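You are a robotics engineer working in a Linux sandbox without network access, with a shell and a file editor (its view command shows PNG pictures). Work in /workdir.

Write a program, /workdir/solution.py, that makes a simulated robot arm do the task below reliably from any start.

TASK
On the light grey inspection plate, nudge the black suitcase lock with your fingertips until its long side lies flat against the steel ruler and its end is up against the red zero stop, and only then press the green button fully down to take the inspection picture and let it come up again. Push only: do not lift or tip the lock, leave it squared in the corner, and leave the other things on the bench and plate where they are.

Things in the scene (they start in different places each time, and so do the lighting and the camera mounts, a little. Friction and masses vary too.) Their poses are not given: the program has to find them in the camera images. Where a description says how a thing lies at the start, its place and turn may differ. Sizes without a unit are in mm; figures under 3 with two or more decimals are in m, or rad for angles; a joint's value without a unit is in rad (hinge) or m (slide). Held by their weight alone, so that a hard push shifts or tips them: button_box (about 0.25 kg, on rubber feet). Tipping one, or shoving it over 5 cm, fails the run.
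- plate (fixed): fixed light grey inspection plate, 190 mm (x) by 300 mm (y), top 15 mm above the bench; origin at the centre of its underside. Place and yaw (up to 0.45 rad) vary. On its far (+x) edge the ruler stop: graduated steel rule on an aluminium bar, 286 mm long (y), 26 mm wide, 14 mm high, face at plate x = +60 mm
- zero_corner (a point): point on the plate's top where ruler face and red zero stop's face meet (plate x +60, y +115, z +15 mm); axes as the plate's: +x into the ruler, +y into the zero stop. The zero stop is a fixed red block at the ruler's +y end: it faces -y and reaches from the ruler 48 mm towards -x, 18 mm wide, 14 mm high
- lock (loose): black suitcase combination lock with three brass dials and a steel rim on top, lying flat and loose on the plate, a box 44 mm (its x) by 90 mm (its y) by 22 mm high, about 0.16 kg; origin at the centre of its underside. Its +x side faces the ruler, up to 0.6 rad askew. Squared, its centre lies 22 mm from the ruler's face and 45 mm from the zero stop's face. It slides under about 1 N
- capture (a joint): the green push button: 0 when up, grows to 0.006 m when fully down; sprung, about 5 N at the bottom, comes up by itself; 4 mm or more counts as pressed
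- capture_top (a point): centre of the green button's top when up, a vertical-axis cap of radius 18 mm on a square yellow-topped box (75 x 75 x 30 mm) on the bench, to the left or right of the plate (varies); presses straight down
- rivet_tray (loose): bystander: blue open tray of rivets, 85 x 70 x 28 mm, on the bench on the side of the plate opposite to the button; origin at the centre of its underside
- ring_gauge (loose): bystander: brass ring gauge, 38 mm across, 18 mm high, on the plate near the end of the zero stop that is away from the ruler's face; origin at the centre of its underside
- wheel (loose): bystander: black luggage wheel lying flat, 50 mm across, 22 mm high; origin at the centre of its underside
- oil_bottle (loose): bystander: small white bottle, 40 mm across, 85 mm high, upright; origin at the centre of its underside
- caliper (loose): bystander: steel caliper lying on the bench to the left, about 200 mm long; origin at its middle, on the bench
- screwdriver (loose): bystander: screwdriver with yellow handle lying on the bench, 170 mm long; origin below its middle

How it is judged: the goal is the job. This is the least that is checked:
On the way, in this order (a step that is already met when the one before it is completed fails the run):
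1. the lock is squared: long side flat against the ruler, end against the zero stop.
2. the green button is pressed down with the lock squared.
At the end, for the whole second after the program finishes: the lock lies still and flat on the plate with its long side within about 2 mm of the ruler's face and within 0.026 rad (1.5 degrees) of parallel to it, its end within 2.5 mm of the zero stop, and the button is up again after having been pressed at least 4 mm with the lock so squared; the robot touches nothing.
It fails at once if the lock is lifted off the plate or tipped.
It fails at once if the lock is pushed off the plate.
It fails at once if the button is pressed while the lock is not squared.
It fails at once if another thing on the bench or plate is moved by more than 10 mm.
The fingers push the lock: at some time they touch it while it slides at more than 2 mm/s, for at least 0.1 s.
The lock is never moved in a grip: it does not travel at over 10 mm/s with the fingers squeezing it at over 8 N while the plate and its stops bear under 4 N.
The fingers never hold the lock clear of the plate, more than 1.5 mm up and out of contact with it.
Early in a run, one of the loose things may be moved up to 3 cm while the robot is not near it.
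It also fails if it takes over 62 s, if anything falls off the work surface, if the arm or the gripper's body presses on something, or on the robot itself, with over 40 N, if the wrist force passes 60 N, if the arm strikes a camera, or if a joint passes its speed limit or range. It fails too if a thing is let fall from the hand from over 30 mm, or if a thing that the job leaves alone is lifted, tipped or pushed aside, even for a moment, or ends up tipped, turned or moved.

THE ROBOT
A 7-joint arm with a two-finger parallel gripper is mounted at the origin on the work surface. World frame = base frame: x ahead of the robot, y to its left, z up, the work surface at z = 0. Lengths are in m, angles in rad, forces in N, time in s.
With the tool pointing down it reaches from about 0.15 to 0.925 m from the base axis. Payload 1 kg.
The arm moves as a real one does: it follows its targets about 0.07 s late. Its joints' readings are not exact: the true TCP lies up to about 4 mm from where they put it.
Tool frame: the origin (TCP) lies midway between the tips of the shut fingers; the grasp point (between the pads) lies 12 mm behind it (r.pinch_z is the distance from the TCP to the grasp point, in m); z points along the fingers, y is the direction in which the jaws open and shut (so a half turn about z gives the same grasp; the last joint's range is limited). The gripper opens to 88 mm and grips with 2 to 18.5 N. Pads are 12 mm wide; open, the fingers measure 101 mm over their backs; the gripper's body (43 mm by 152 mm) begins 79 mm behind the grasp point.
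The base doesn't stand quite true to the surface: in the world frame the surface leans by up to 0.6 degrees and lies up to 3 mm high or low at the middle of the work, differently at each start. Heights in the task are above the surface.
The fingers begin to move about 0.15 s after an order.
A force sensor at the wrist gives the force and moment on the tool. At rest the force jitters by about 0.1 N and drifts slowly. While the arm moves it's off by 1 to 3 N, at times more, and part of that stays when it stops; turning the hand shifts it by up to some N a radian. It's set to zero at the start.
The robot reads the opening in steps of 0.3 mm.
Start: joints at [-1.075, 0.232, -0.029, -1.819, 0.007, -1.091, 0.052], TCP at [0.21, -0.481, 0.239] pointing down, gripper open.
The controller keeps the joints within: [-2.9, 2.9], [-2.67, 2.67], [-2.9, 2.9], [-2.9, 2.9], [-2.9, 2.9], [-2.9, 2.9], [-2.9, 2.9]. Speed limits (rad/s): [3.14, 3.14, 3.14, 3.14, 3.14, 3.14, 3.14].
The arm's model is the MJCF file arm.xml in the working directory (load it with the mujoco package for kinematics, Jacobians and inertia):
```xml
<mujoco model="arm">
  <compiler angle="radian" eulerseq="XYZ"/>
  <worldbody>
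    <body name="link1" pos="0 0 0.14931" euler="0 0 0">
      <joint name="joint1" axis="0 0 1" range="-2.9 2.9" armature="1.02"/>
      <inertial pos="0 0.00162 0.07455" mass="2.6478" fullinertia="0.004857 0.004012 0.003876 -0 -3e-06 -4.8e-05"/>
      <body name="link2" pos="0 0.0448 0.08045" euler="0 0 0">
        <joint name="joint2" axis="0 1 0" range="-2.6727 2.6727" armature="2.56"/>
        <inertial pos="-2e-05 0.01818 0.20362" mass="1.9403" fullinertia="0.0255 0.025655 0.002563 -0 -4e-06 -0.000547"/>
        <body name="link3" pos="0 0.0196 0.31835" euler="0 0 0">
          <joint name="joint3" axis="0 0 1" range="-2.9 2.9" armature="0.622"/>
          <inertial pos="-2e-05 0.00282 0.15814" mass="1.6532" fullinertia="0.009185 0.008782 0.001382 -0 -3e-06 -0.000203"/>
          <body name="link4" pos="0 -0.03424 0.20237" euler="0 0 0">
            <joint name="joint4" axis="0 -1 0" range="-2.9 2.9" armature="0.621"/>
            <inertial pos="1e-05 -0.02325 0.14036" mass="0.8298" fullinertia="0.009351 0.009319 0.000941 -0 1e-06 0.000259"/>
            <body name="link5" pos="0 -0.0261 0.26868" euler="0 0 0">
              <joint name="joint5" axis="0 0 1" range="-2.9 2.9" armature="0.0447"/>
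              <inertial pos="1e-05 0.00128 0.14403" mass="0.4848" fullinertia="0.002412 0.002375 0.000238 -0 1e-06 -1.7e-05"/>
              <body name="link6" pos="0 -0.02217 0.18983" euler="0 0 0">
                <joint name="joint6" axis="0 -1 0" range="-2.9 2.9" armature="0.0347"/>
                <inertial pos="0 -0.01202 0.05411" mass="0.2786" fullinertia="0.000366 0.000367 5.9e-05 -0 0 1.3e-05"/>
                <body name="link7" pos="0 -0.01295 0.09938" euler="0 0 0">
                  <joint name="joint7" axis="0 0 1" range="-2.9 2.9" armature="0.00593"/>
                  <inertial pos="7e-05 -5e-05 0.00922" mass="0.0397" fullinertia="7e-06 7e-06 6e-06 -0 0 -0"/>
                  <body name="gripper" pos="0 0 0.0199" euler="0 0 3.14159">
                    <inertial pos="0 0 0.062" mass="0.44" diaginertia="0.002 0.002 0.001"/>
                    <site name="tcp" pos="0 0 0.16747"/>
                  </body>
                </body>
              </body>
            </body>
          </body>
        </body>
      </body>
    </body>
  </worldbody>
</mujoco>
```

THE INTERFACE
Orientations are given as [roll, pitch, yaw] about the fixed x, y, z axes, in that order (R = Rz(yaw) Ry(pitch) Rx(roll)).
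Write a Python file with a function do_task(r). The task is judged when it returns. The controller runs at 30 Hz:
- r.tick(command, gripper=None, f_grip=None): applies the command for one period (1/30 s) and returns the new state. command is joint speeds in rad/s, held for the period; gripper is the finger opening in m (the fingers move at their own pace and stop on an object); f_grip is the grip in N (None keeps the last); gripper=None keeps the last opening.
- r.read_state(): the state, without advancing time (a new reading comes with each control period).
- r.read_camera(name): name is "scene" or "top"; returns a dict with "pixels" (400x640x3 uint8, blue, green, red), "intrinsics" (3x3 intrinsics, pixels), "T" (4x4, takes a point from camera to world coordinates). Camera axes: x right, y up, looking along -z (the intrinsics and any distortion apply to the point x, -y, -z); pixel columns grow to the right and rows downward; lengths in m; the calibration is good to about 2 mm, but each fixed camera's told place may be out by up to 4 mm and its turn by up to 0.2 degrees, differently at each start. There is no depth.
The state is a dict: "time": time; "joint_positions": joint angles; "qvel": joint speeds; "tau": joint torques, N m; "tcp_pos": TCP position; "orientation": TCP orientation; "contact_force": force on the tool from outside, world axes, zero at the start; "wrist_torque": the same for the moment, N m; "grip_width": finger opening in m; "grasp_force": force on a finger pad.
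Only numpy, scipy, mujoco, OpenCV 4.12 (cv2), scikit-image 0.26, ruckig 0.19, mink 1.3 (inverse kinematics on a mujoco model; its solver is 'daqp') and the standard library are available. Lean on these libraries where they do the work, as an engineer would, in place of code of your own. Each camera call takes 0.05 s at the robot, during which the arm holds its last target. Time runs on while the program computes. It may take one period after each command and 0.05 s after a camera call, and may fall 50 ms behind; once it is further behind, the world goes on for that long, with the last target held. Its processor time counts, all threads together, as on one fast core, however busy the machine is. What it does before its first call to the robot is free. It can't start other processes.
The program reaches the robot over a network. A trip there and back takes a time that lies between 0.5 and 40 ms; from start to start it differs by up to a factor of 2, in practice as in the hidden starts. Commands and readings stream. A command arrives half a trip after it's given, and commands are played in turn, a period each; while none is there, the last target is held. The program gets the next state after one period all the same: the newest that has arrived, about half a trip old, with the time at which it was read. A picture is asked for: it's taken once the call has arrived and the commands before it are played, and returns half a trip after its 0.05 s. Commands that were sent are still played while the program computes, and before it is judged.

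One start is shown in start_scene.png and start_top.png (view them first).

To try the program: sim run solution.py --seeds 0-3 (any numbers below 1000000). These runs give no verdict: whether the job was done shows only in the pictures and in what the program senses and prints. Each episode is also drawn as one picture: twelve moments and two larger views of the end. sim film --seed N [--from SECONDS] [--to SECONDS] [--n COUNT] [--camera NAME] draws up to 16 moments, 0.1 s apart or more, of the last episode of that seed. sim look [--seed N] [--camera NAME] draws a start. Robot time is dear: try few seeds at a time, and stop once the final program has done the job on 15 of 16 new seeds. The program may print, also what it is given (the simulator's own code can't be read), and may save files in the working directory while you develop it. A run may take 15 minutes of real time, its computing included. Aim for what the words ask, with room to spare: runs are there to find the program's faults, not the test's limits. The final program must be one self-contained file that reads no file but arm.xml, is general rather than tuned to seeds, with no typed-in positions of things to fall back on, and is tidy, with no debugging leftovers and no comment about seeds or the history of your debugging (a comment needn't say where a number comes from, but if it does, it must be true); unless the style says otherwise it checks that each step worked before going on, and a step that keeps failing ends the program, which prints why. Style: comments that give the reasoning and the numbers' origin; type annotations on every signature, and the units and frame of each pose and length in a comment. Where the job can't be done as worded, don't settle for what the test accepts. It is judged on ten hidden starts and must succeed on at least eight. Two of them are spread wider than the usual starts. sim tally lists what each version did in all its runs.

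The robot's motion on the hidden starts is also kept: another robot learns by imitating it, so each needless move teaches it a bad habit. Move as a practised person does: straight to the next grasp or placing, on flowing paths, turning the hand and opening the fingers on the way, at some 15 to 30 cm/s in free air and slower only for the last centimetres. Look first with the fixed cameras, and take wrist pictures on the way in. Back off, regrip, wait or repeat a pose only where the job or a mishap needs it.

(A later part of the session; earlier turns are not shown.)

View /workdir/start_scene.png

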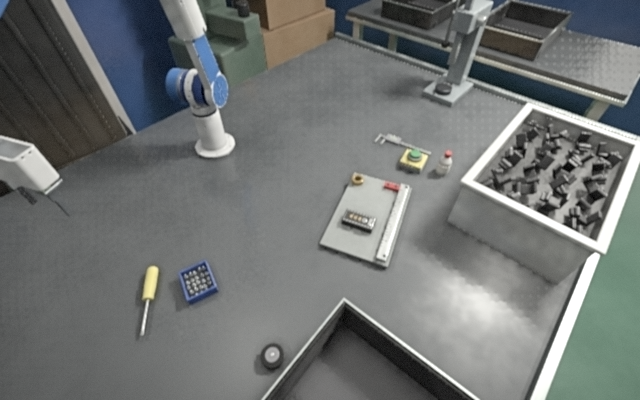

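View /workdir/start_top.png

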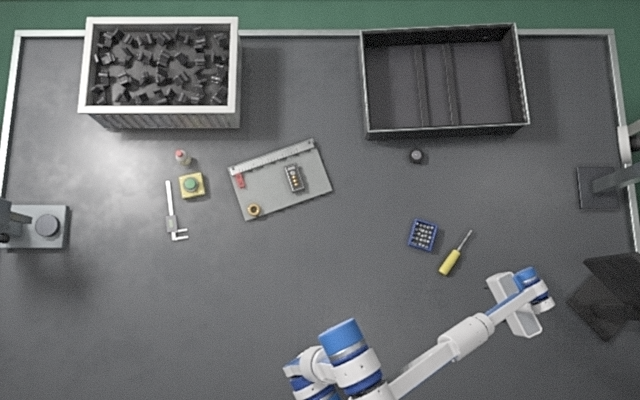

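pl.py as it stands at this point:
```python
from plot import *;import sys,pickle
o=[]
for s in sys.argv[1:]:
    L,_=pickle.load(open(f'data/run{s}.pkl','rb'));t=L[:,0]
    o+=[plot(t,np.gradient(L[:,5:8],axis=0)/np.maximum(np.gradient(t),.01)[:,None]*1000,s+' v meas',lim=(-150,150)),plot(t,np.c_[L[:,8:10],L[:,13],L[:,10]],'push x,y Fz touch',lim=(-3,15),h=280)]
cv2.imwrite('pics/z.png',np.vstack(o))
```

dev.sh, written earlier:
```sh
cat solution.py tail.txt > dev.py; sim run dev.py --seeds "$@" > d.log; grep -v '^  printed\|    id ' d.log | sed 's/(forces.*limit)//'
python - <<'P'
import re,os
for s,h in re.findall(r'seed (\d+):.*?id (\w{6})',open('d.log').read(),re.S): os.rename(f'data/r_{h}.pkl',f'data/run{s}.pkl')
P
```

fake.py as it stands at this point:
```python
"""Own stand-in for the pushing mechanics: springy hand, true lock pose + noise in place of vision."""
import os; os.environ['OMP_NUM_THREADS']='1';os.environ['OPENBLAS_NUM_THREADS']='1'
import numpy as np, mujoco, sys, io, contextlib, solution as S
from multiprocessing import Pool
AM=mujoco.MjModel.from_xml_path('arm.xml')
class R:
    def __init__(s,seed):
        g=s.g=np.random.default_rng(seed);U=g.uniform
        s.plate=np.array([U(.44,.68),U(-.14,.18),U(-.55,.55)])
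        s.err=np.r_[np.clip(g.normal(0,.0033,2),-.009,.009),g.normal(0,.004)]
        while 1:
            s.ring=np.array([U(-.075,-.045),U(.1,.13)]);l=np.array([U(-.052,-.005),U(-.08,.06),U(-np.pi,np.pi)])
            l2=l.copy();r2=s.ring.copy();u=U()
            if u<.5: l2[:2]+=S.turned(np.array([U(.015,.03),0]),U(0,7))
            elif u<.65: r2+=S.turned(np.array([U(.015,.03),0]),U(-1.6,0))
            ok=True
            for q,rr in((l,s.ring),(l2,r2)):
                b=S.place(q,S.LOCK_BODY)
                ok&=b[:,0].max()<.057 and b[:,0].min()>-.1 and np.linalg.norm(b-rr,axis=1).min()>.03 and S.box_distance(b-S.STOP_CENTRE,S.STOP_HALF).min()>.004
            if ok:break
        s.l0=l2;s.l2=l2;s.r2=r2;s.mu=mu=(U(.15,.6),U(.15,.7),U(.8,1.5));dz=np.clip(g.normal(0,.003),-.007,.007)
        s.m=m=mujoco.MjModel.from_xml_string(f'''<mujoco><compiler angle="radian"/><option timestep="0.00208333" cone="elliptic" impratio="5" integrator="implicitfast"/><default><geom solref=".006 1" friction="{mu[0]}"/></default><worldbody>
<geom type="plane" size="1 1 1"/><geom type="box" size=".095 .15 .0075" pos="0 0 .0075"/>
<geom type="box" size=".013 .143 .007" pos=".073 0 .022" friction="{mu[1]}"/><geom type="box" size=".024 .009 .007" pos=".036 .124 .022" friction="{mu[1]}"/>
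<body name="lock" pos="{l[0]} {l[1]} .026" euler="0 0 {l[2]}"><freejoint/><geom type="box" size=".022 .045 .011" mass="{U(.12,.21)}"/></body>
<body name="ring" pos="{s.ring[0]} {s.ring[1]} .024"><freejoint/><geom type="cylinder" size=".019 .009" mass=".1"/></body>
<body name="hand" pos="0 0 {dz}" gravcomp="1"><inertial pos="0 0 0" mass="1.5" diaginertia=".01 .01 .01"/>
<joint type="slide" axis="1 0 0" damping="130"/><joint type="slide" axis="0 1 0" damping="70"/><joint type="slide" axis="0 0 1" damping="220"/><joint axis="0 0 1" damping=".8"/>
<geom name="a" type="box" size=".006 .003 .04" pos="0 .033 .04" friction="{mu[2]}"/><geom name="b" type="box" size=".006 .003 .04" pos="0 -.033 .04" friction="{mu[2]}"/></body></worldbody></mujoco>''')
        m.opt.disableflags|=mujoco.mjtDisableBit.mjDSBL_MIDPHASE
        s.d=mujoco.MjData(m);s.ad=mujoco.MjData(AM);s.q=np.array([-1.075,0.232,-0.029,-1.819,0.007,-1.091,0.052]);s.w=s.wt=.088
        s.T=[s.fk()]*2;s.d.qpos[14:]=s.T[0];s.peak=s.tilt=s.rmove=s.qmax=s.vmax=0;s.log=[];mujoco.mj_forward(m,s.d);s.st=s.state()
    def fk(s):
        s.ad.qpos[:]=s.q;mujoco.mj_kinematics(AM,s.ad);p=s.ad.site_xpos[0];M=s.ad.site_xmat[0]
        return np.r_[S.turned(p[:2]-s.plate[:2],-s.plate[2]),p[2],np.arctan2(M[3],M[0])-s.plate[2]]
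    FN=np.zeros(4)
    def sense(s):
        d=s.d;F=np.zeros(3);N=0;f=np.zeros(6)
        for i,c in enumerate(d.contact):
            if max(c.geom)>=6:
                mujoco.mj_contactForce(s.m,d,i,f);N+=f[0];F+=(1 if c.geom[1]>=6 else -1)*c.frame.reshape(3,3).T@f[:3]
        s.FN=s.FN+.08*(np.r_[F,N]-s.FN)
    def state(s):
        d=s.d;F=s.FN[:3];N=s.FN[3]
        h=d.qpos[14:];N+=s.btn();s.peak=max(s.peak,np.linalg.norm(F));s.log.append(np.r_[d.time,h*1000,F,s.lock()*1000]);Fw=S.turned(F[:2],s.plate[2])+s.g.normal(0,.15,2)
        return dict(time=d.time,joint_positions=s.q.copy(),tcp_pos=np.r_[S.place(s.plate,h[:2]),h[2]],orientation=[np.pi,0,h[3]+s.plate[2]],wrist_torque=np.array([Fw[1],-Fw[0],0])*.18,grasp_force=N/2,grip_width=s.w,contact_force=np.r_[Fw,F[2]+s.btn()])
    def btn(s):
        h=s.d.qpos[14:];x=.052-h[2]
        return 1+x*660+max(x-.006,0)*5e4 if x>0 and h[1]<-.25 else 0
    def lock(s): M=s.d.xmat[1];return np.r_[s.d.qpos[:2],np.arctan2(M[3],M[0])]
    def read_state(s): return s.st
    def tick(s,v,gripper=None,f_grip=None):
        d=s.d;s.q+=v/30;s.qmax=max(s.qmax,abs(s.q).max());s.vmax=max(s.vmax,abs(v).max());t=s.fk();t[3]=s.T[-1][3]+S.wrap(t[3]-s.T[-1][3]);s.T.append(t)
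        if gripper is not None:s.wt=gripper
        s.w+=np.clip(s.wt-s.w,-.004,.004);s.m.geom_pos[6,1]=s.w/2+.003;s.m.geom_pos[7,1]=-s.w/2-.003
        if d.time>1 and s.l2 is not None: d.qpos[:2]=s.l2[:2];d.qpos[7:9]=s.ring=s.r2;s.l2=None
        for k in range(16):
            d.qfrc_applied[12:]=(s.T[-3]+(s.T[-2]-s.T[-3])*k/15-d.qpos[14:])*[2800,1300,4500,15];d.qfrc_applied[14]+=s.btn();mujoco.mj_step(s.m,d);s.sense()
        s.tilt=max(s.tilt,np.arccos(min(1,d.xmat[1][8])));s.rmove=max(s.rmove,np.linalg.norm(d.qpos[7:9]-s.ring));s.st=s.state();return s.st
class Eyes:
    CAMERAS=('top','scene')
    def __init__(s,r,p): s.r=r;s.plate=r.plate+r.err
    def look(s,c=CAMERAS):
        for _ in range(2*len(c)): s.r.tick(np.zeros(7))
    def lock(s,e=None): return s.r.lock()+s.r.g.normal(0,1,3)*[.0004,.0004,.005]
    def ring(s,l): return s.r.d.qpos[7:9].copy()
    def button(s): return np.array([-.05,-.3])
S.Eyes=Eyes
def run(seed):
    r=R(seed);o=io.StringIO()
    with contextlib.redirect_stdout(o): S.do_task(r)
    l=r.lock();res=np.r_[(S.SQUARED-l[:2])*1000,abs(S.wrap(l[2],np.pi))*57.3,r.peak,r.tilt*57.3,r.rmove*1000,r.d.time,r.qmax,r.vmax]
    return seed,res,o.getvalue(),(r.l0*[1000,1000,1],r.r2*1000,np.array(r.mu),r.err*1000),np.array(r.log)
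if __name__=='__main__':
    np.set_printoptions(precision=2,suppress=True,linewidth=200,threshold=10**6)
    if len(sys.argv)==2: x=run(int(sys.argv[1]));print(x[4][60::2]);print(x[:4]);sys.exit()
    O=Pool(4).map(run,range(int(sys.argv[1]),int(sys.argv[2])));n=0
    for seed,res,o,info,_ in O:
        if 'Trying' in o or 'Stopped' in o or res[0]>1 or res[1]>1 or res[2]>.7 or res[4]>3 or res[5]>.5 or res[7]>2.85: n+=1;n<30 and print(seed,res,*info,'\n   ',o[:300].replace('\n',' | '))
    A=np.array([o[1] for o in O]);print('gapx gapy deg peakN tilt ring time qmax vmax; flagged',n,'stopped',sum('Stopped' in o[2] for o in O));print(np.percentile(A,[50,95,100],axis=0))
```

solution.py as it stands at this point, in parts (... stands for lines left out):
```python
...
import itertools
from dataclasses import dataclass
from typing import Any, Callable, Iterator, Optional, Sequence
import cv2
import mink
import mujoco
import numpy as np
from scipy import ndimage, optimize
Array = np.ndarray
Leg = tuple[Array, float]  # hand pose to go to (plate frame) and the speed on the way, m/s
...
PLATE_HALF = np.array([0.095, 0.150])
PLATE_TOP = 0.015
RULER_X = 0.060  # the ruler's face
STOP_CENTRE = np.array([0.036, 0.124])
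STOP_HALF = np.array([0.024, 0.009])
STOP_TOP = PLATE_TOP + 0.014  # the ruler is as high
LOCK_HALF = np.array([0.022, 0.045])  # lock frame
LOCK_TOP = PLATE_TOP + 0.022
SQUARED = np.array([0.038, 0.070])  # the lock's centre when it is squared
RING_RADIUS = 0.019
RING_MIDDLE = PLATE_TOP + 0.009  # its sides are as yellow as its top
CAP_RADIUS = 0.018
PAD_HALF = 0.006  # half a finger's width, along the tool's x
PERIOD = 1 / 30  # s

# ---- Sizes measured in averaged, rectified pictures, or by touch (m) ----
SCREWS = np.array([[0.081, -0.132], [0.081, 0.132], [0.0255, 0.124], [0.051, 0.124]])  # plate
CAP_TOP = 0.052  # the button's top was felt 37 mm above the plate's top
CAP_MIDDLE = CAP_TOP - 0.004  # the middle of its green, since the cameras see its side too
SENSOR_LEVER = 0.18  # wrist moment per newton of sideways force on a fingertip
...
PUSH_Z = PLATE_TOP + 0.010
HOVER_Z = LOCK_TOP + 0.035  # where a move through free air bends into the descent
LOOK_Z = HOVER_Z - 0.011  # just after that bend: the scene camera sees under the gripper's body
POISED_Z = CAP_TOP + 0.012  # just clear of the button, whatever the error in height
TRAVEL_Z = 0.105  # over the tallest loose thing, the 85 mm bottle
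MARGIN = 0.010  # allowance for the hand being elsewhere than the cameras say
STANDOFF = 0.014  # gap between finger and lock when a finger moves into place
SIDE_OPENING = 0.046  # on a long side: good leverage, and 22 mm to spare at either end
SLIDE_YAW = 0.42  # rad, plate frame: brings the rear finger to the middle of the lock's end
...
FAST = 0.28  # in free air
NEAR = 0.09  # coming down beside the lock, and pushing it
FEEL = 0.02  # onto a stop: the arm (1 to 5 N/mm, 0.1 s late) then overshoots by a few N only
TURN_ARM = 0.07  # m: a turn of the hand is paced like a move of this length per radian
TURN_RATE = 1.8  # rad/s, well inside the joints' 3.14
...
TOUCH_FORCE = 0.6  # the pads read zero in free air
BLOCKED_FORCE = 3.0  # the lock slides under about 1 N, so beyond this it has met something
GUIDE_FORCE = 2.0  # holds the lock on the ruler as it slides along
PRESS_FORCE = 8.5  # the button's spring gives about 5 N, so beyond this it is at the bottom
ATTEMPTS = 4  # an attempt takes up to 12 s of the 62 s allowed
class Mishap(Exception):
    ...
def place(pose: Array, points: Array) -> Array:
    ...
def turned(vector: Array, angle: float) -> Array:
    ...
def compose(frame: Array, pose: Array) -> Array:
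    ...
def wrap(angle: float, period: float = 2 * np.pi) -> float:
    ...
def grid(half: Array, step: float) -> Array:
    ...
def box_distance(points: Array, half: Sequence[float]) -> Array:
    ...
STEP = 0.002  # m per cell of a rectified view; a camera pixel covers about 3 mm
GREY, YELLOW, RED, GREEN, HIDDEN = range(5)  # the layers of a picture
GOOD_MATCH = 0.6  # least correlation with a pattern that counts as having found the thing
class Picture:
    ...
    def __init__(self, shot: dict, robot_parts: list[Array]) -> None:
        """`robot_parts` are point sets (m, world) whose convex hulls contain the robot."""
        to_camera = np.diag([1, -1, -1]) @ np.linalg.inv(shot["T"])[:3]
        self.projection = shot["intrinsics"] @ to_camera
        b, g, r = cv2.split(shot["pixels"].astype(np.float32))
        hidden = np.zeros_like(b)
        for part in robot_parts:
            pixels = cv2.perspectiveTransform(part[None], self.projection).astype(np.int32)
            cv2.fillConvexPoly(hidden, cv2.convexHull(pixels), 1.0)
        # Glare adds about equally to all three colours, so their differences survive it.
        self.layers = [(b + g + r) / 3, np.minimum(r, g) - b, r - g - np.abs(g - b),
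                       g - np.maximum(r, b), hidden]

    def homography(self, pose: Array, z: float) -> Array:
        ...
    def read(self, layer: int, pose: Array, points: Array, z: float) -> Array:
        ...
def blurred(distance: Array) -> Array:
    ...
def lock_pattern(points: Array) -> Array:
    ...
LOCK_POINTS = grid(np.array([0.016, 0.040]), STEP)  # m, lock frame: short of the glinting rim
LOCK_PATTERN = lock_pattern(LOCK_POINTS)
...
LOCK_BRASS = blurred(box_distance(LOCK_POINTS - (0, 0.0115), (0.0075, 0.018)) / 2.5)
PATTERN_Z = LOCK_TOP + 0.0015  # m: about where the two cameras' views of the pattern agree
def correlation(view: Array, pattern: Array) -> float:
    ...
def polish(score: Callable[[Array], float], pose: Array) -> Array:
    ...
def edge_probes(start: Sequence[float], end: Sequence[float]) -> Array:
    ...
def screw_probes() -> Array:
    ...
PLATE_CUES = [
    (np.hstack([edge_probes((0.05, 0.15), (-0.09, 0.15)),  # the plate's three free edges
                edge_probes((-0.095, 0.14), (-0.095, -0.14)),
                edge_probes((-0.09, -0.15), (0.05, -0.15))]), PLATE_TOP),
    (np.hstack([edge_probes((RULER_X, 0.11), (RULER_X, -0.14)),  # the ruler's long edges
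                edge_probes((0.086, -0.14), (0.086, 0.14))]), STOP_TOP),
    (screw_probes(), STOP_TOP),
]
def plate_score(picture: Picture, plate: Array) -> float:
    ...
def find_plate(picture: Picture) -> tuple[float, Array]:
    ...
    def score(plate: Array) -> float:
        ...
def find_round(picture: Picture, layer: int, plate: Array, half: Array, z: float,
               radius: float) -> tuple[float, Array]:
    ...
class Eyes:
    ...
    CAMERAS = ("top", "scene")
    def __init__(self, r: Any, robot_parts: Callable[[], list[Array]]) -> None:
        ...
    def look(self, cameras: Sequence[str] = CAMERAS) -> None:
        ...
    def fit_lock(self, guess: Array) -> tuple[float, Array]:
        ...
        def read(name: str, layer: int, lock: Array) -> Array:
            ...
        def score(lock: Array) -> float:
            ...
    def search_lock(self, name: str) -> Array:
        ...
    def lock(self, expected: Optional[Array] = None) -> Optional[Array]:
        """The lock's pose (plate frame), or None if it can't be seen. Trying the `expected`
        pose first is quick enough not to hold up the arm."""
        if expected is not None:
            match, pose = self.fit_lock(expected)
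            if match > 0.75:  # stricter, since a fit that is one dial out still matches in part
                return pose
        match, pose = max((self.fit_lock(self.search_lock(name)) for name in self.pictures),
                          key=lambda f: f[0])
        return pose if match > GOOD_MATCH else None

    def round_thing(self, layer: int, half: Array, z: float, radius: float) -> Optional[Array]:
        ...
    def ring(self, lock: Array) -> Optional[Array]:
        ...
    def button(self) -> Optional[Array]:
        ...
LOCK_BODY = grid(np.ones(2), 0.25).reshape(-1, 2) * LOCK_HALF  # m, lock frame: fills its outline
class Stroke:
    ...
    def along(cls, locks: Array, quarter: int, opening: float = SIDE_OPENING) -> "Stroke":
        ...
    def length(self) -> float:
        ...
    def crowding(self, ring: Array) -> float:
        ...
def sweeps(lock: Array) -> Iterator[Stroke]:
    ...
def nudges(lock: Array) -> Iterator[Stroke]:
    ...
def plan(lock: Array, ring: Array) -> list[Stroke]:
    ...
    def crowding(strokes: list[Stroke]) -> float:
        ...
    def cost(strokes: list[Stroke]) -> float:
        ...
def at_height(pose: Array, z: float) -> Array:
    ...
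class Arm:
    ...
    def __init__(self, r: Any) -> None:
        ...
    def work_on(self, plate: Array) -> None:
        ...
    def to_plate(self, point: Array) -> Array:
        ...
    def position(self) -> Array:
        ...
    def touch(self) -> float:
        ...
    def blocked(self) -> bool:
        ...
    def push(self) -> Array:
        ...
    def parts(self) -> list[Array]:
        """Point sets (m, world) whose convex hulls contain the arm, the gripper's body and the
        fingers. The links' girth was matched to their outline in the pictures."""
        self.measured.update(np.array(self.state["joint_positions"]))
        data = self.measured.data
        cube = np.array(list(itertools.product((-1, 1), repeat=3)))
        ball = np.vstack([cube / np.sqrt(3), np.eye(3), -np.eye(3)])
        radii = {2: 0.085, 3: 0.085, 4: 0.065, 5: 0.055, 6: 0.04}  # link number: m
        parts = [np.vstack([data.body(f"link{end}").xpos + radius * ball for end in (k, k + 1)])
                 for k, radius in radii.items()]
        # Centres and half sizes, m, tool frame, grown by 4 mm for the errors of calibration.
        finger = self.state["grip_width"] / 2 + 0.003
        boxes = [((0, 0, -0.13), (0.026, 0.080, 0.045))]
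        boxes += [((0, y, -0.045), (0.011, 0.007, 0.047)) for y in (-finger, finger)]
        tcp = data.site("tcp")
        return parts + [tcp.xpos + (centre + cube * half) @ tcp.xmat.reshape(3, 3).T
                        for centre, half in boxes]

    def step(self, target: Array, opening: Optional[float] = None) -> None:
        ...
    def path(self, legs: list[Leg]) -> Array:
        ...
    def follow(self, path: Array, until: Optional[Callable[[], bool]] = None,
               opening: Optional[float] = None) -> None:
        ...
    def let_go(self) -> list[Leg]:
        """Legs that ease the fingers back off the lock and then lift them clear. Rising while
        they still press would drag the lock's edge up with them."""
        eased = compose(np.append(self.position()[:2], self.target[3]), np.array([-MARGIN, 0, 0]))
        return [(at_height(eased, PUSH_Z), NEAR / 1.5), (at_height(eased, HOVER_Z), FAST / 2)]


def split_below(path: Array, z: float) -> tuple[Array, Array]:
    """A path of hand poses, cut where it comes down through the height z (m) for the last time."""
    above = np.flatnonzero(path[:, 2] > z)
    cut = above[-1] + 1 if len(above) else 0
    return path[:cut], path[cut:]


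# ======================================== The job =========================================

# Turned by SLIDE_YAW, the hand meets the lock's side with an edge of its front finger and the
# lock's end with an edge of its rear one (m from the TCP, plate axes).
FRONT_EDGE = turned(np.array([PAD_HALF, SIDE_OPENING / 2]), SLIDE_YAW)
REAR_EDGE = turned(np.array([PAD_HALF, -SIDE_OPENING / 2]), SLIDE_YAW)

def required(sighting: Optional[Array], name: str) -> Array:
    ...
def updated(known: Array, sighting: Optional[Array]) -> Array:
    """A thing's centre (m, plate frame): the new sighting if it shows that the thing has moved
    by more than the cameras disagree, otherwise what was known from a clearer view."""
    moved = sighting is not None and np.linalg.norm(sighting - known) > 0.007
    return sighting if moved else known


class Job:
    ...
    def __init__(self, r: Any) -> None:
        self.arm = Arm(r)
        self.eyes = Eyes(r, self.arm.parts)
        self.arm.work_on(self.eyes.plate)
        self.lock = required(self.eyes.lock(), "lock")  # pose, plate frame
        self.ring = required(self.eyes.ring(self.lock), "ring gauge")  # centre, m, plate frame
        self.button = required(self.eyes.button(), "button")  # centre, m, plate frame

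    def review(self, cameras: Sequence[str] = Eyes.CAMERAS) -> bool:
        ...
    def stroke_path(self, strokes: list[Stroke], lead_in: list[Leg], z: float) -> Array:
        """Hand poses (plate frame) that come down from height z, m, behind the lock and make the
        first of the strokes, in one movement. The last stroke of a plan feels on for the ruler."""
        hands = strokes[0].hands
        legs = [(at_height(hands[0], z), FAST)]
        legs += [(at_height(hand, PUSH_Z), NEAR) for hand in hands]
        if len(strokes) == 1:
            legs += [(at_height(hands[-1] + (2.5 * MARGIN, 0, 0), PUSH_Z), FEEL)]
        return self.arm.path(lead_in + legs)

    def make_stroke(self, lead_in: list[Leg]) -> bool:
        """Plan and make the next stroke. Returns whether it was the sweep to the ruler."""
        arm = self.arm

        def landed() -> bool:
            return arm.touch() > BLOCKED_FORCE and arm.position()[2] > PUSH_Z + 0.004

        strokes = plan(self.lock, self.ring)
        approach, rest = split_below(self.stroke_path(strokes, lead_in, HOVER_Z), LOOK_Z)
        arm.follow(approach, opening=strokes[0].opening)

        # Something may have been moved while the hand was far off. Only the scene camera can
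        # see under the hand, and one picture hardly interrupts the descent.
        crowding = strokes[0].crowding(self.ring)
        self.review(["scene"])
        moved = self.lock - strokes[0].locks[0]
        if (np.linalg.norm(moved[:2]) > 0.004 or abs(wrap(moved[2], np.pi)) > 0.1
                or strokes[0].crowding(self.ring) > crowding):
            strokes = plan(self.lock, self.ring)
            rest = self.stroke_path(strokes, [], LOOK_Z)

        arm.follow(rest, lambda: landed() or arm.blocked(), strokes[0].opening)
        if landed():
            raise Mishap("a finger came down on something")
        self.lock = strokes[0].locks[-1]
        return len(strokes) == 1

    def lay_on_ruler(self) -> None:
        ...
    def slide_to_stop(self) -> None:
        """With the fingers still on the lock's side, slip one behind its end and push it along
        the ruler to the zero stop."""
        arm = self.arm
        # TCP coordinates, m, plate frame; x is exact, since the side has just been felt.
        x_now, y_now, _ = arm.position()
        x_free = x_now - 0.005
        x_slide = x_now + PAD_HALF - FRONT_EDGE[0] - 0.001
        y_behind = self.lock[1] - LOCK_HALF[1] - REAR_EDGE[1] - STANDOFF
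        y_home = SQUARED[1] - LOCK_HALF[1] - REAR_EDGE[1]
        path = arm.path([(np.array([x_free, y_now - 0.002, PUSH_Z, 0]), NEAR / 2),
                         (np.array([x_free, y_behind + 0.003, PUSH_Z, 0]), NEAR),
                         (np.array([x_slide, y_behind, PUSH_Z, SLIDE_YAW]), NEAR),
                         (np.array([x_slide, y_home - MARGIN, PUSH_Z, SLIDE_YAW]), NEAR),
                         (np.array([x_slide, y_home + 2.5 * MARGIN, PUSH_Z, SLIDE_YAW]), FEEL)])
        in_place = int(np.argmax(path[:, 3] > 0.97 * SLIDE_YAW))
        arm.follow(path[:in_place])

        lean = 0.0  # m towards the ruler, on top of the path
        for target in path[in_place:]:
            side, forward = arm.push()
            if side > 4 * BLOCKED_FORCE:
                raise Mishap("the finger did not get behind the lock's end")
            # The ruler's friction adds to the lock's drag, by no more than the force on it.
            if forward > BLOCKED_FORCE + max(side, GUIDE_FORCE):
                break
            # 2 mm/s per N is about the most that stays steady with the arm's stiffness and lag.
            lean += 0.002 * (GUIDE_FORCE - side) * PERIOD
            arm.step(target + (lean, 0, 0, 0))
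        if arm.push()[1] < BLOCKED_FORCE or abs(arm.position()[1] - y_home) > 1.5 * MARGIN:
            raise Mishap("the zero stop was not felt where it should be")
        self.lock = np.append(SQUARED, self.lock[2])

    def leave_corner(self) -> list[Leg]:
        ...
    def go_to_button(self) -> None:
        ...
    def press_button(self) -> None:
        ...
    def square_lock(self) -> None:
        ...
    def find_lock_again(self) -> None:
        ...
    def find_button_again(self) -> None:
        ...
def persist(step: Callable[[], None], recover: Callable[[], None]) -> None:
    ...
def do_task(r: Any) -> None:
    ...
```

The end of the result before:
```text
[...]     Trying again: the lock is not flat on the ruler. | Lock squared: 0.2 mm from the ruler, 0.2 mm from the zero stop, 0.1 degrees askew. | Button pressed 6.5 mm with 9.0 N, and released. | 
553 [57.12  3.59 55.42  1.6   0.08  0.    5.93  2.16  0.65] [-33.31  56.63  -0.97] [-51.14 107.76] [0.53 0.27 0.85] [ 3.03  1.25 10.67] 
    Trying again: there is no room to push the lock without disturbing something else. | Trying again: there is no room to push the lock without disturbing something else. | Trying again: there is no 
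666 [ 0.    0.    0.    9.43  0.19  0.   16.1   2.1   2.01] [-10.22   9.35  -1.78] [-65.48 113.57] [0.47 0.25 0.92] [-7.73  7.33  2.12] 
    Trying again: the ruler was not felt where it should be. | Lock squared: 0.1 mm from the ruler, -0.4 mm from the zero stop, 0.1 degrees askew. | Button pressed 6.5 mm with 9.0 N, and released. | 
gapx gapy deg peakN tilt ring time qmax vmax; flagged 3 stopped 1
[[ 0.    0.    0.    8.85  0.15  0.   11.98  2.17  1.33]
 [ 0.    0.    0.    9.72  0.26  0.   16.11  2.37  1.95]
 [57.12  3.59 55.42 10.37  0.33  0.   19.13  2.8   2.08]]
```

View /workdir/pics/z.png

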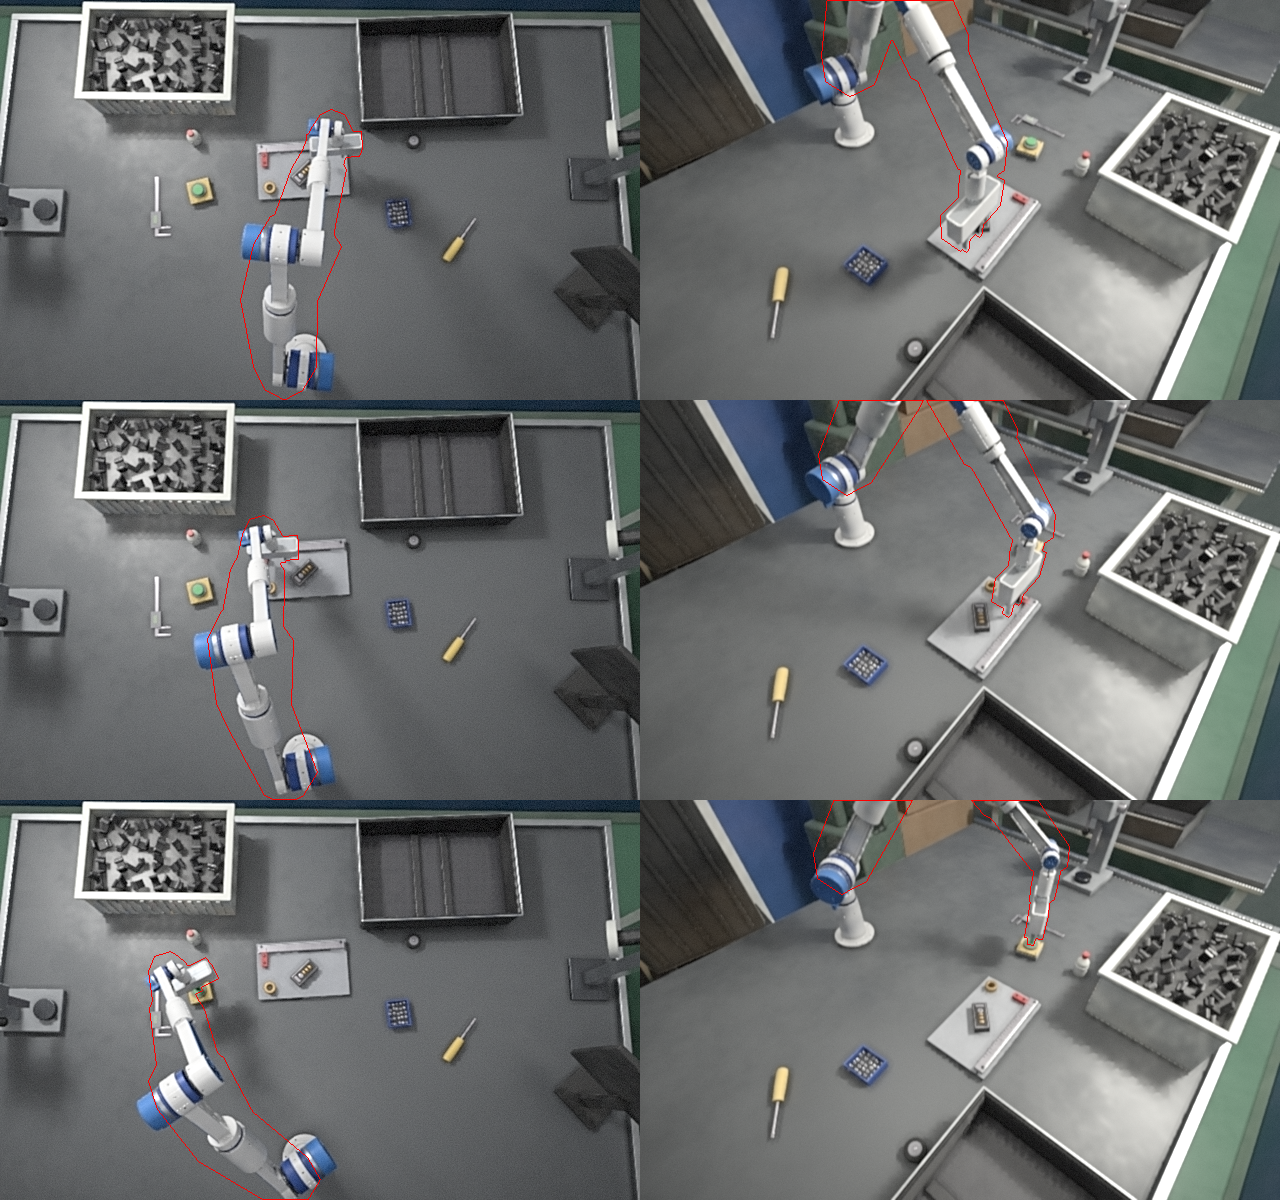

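```bash
cd /workdir; python - <<'E'
s=open('solution.py').read()
def rep(a,b):
    global s
    assert a in s,a
    s=s.replace(a,b)
rep('''        if expected is not None:
            match, pose = self.fit_lock(expected)
            if match > 0.75:  # stricter, since a fit that is one dial out still matches in part
                return pose
        match, pose = max((self.fit_lock(self.search_lock(name)) for name in self.pictures),
                          key=lambda f: f[0])
''','''        fits = [] if expected is None else [self.fit_lock(expected)]
        if not fits or fits[0][0] < 0.75:  # a fit that is one dial out can still reach 0.7
            fits += [self.fit_lock(self.search_lock(name)) for name in self.pictures]
        match, pose = max(fits, key=lambda f: f[0])
''')
rep('''has moved
    by more than the cameras disagree, otherwise what was known from a clearer view."""
    moved = sighting is not None and np.linalg.norm(sighting - known) > 0.007
''','''has moved,
    otherwise what was known from a clearer view. Under 7 mm is the cameras' disagreement; well
    over the 3 cm that things may be moved, it is something else that was seen."""
    moved = sighting is not None and 0.007 < np.linalg.norm(sighting - known) < 0.045
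''')
rep('''whose convex hulls contain the arm, the gripper's body and the
        fingers. The links' girth was matched to their outline in the pictures."""''','''whose convex hulls cover the arm's links, the gripper's body and
        the fingers. The links' radii are generous, to take in their sideways offsets."""''')
rep("convex hulls contain the robot","convex hulls cover the robot")
open('solution.py','w').write(s)
E
bash dev.sh 0,8,9,10,17; python fin.py 0 8 9 10 17 | head -6; python pl.py 8 9 10
```

View /workdir/pics/z.png

```text
seed 0: ran (12.92 s, 0.14 s of it while the program computed)
  peaks : {'wrist_N': 13.35, 'joint_speed': 0.39}
      t=2.67 True [ -34.7  -15.8 3040.7] -> [ -36.8  -15.3 3036.4] [0. 0.]
      t=4.73 True [ 3.8000e+01 -1.6000e+00  3.1416e+03] -> [ 3.6600e+01 -2.6000e+00  3.0997e+03] [0. 0.]
      t=9.79 True [  38.    70.  3099.7] -> [  39.1   70.1 3126.6] [0. 0.]
    Lock squared: -1.1 mm from the ruler, -0.1 mm from the zero stop, -0.9 degrees askew.
    Button pressed 6.6 mm with 10.1 N, and released.
seed 8: ran (13.67 s, 0.15 s of it while the program computed)
  peaks : {'wrist_N': 11.28, 'joint_speed': 0.38}
      t=3.25 True [ -19.7  -13.5 5864.7] -> [ -19.   -10.9 5862.6] [0. 0.]
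      t=5.11 True [  38.   -19.8 6283.2] -> [  38.   -19.8 6301. ] [0. 0.]
      t=10.43 True [  38.   70. 6301.] -> [  38.5   69.5 6298.2] [0. 0.]
    Lock squared: -0.5 mm from the ruler, 0.5 mm from the zero stop, 0.9 degrees askew.
    Button pressed 6.6 mm with 8.7 N, and released.
seed 9: ran (13.23 s, 0.15 s of it while the program computed)
  peaks : {'wrist_N': 11.88, 'joint_speed': 0.37}
      t=2.78 True [ -20.   -11.3 5835.3] -> [ -19.9  -10.3 5843. ] [0. 0.]
      t=4.67 False [  38.   -19.1 6283.2] -> [  38.   -19.1 6283.2] [0. 0.]
      t=10.10 True [  38.    70.  6283.2] -> [  37.9   70.7 6281.4] [0. 0.]
    Lock squared: 0.1 mm from the ruler, -0.7 mm from the zero stop, -0.1 degrees askew.
    Button pressed 7.2 mm with 8.9 N, and released.
seed 10: ran (13.26 s, 0.14 s of it while the program computed)
  peaks : {'wrist_N': 12.56, 'joint_speed': 0.42}
      t=2.42 False [ -26.4  -52.8 1632.5] -> [ -26.4  -52.8 1632.5] [0. 0.]
      t=5.53 True [38.  38.8  0. ] -> [37.4 38.  27.6] [0. 0.]
      t=10.24 True [38.  70.  27.6] -> [39.2 70.1 -1.3] [0. 0.]
    Lock squared: -1.2 mm from the ruler, -0.1 mm from the zero stop, -0.1 degrees askew.
    Button pressed 6.5 mm with 9.7 N, and released.
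seed 17: ran (13.17 s, 0.13 s of it while the program computed)
  peaks : {'wrist_N': 12.04, 'joint_speed': 0.39}
      t=2.64 True [ -49.4  -42.4 2996.9] -> [ -49.6  -41.7 3015.5] [0. 0.]
      t=4.89 True [  38.   -26.5 3141.6] -> [  37.6  -25.8 3161.9] [0. 0.]
      t=10.21 True [  38.    70.  3161.9] -> [  38.    70.1 3135.8] [0. 0.]
    Lock squared: -0.0 mm from the ruler, -0.1 mm from the zero stop, -0.3 degrees askew.
    Button pressed 7.2 mm with 9.5 N, and released.
seed 0 drawn, picture: /workdir/pics/film_36_0.png
seed 8 drawn, picture: /workdir/pics/film_36_8.png
seed 9 drawn, picture: /workdir/pics/film_36_9.png
seed 10 drawn, picture: /workdir/pics/film_36_10.png
seed 17 drawn, picture: /workdir/pics/film_36_17.png
5 run
0 0.77 [  3.6  71.2 -51.4] 0.0 [  3.5  71.  -84.1] [-1.2  2.2  0.9]
8 0.83 [-6.3 93.5 22.5] 0.0 [-6.3 93.5 25.9] [ 7.  -2.2  4.8]
Traceback (most recent call last):
  File "/workdir/fin.py", line 12, in <module>
    e.pictures={n:P[n]};m,q=e.fit_lock(l);out+=[round(m,2),np.r_[S.SQUARED-q[:2],S.wrap(q[2],np.pi)]*1000];V.append((P[n],e.plate_in[n],l))
                            ~~~~~~~~~~^^^
  File "/workdir/solution.py", line 306, in fit_lock
    views = [(name, read(name, HIDDEN, guess) < 0.5) for name in self.pictures]
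                    ~~~~^^^^^^^^^^^^^^^^^^^^^
  File "/workdir/solution.py", line 297, in read
    pose = compose(self.plate_in[name], lock)
  File "/workdir/solution.py", line 103, in compose
    return np.append(place(frame, pose[:2]), frame[2] + pose[2])
                                  ~~~~^^^^
TypeError: 'NoneType' object is not subscriptable
```

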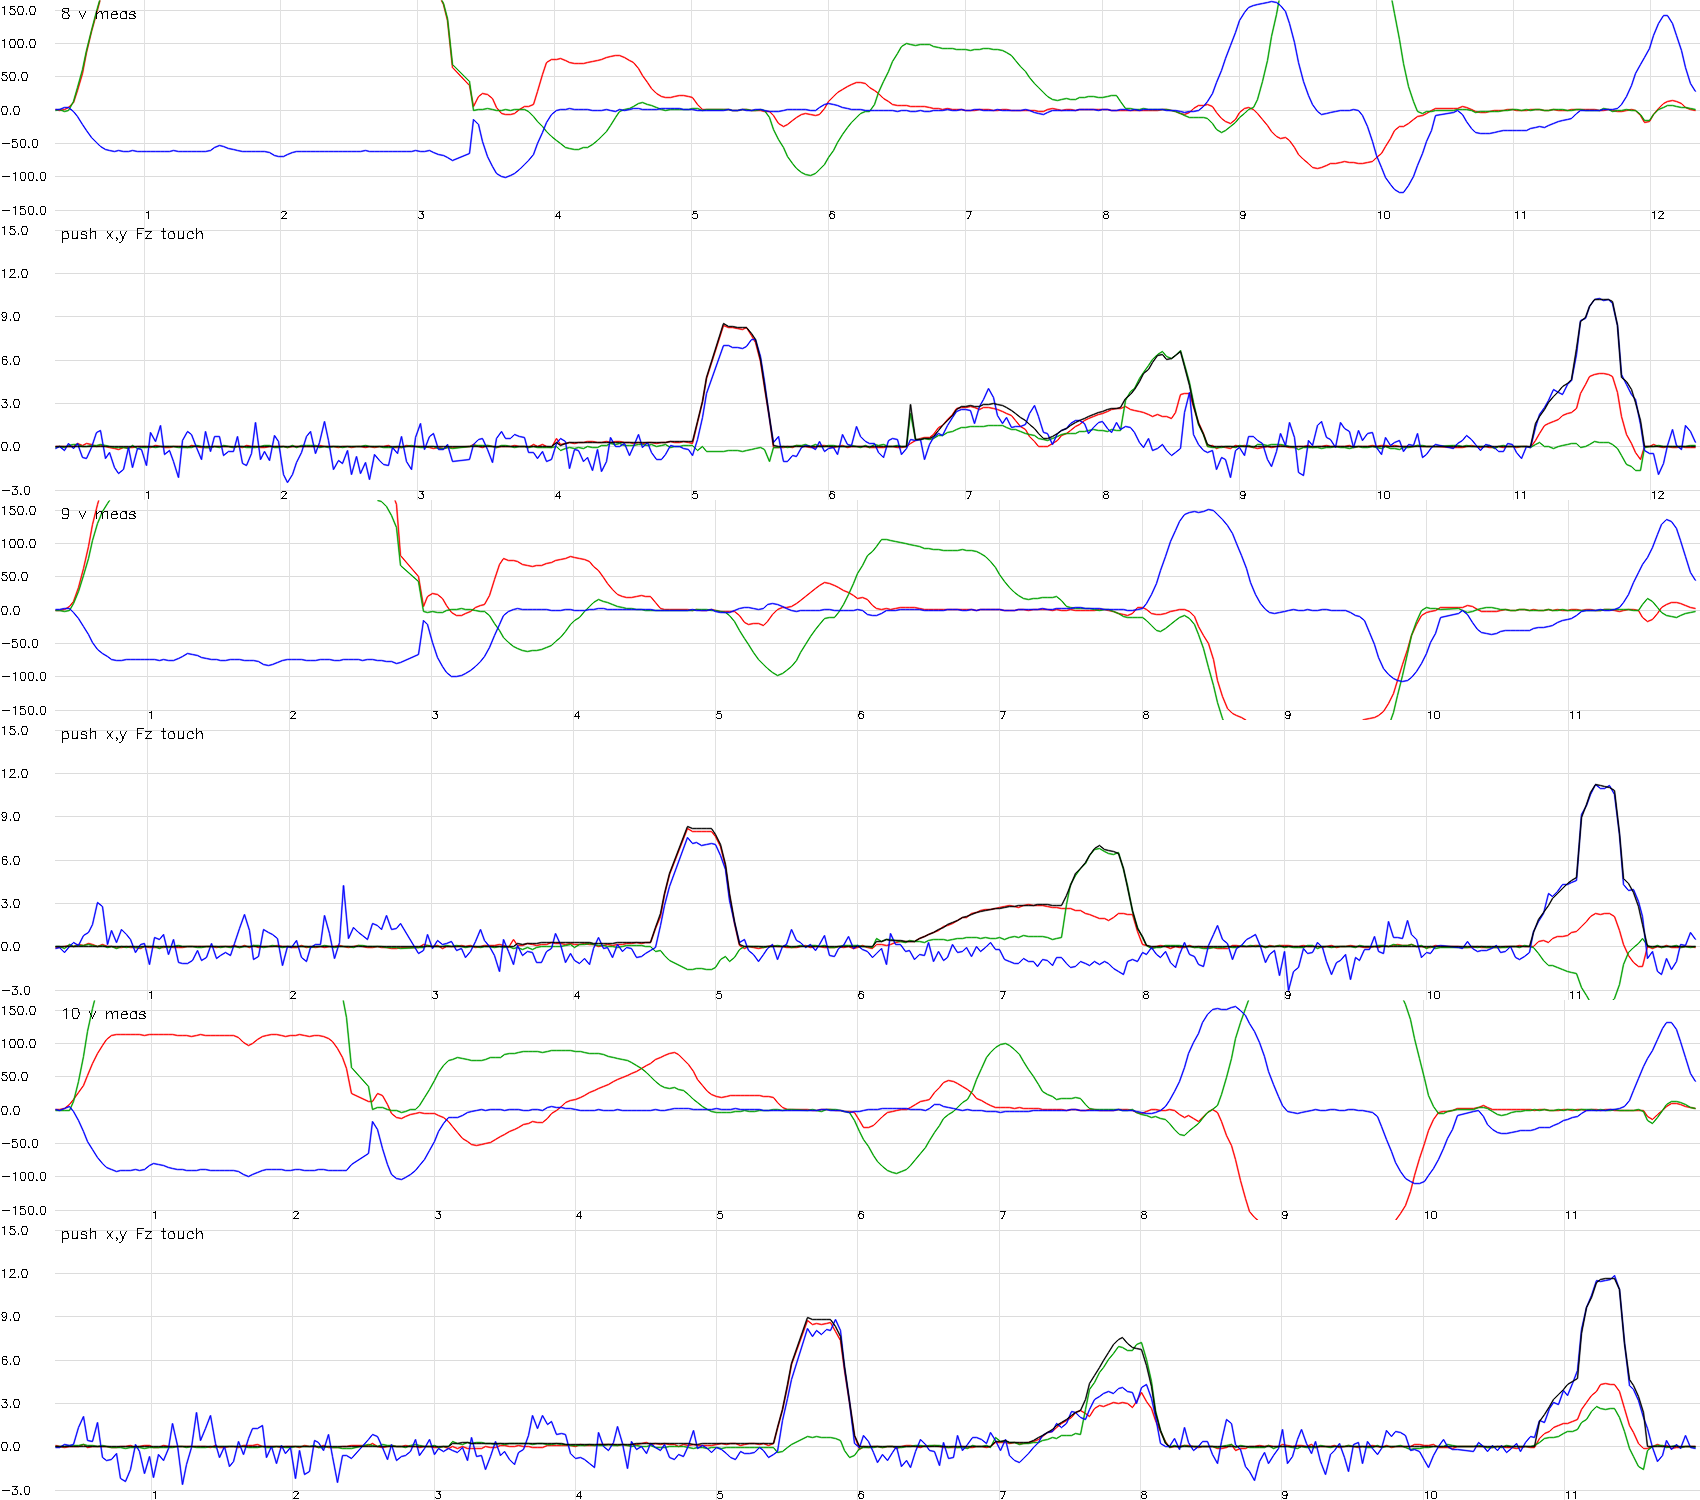

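```bash
cd /workdir; python - <<'E'
s=open('solution.py').read()
def rep(a,b):
    global s
    assert a in s,a
    s=s.replace(a,b)
def cut(a,b,new):
    global s
    i=s.index(a);j=s.index(b,i);s=s[:i]+new+s[j:]
cut("def split_below","# ======================================== The job",'''def split_for_picture(path: Array, lock: Array, camera: Array) -> tuple[Array, Array]:
    """Cut a path of hand poses at the last point before the descent from which a camera at
    [x, y, z], m, sees most of a lock at the pose `lock` past the gripper's body (plate frame)."""
    def sees_lock(hand: Array) -> bool:
        shares = (hand[2] + np.linspace(*BODY_SPAN, 4) - LOCK_TOP) / (camera[2] - LOCK_TOP)
        sight_lines = top + shares[:, None, None] * (camera[:2] - top)
        hidden = box_distance(turned(sight_lines - hand[:2], -hand[3]), BODY_HALF) < 0
        return hidden.any(axis=0).mean() < 0.25

    top = place(lock, LOCK_BODY)
    above = np.flatnonzero(path[:, 2] > LOOK_Z)[::-1]
    cut = next((k for k in above if sees_lock(path[k])), above[0]) + 1
    return path[:cut], path[cut:]


''')
rep("PERIOD = 1 / 30",'''BODY_HALF = (0.026, 0.080)  # the gripper's body along the tool's x and y, with 4 mm to spare
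BODY_SPAN = (0.085, 0.175)  # from and to how far behind the TCP it reaches, rounded outwards
PERIOD = 1 / 30''')
rep("[((0, 0, -0.13), (0.026, 0.080, 0.045))]","[((0, 0, -np.mean(BODY_SPAN)), (*BODY_HALF, np.ptp(BODY_SPAN) / 2))]")
rep("        approach, rest = split_below(self.stroke_path(strokes, lead_in, HOVER_Z), LOOK_Z)\n","""        path = self.stroke_path(strokes, lead_in, HOVER_Z)
        approach, rest = split_for_picture(path, self.lock, self.scene_camera)
""")
rep('''        self.projection = shot''','''        self.viewpoint = shot["T"][:3, 3]  # m, world
        self.projection = shot''')
rep('''        self.lock = required(''','''        self.scene_camera = self.arm.to_plate(self.eyes.pictures["scene"].viewpoint)  # m, plate
        self.lock = required(''')
rep('''        legs = [(at_height(hands[0], z), FAST)]
        legs += [(at_height(hand, PUSH_Z), NEAR) for hand in hands]
''','''        # The last 2 cm down are slow, so that landing on something by mistake would be harmless.
        legs = [(at_height(hands[0], z), FAST), (at_height(hands[0], PUSH_Z + 0.02), NEAR),
                (at_height(hands[0], PUSH_Z), 0.6 * NEAR)]
        legs += [(at_height(hand, PUSH_Z), NEAR) for hand in hands[1:]]
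''')
rep("would be harmless","is no hard blow")
rep("if forward > BLOCKED_FORCE + max(side, GUIDE_FORCE):","if arm.blocked() and forward > BLOCKED_FORCE + max(side, GUIDE_FORCE):")
rep("see under the hand, and one picture hardly interrupts the descent.","see under the hand, and a single picture holds the arm up for just a tenth of a second.")
open('solution.py','w').write(s)
s=open('fake.py').read()
rep("s.plate=r.plate+r.err","s.plate=r.plate+r.err;s.pictures={'scene':s};s.viewpoint=np.array([.9,-.43,.77])")
open('fake.py','w').write(s)
E
python fake.py 500 800 | cut -c1-200
```

```text
536 [ 0.    0.    0.    9.56  0.3   0.   16.8   2.17  1.92] [ -3.8  -18.8   -1.32] [-67.8  111.42] [0.49 0.19 1.44] [-6.    4.22 -0.34] 
    Trying again: the lock is not flat on the ruler. | Lock squared: -0.5 mm from the ruler, -0.8 mm from the zero stop, -0.3 degrees askew. | Button pressed 6.5 mm with 9.0 N, and released. | 
553 [57.08  3.55 55.43  1.81  0.17  0.    6.1   2.16  0.65] [-33.31  56.63  -0.97] [-51.14 107.76] [0.53 0.27 0.85] [ 3.03  1.25 10.67] 
    Trying again: there is no room to push the lock without disturbing something else. | Trying again: there is no room to push the lock without disturbing something else. | Trying again: there is no 
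666 [ 0.    0.    0.   19.76  0.17  0.   16.6   2.1   2.01] [-10.22   9.35  -1.78] [-65.48 113.57] [0.47 0.25 0.92] [-7.73  7.33  2.12] 
    Trying again: the ruler was not felt where it should be. | Lock squared: -0.2 mm from the ruler, 0.0 mm from the zero stop, 0.1 degrees askew. | Button pressed 6.5 mm with 9.0 N, and released. | 
725 [ 0.    0.    0.    8.47  0.14  0.   18.07  2.87  2.5 ] [-26.24  31.49   2.23] [-48.89  93.03] [0.44 0.45 1.08] [ 3.2   3.28 -3.19] 
    Lock squared: 0.5 mm from the ruler, -0.2 mm from the zero stop, 0.2 degrees askew. | Button pressed 6.5 mm with 9.0 N, and released. | 
767 [ 0.    0.    0.    9.29  0.2   0.   14.73  2.    1.38] [-14.72 -36.96   1.52] [-50.13 128.03] [0.59 0.46 0.94] [-2.1   2.14  1.12] 
    Trying again: the lock is not flat on the ruler. | Lock squared: 0.7 mm from the ruler, 0.0 mm from the zero stop, -0.1 degrees askew. | Button pressed 6.5 mm with 9.0 N, and released. | 
797 [ 0.    0.    0.    9.98  0.15  0.   13.53  2.21  1.46] [ 6.45 38.77 -1.05] [-67.47 114.01] [0.59 0.68 1.28] [ 0.78  9.   -0.33] 
    Trying again: the ruler was not felt where it should be. | Lock squared: 0.2 mm from the ruler, -0.2 mm from the zero stop, -0.3 degrees askew. | Button pressed 6.5 mm with 9.0 N, and released. | 
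gapx gapy deg peakN tilt ring time qmax vmax; flagged 6 stopped 1
[[ 0.    0.    0.    8.92  0.16  0.   12.1   2.16  1.33]
 [ 0.    0.    0.    9.73  0.28  0.   15.8   2.37  1.95]
 [57.08  3.55 55.43 19.76  0.36  0.   19.63  2.87  2.5 ]]
```

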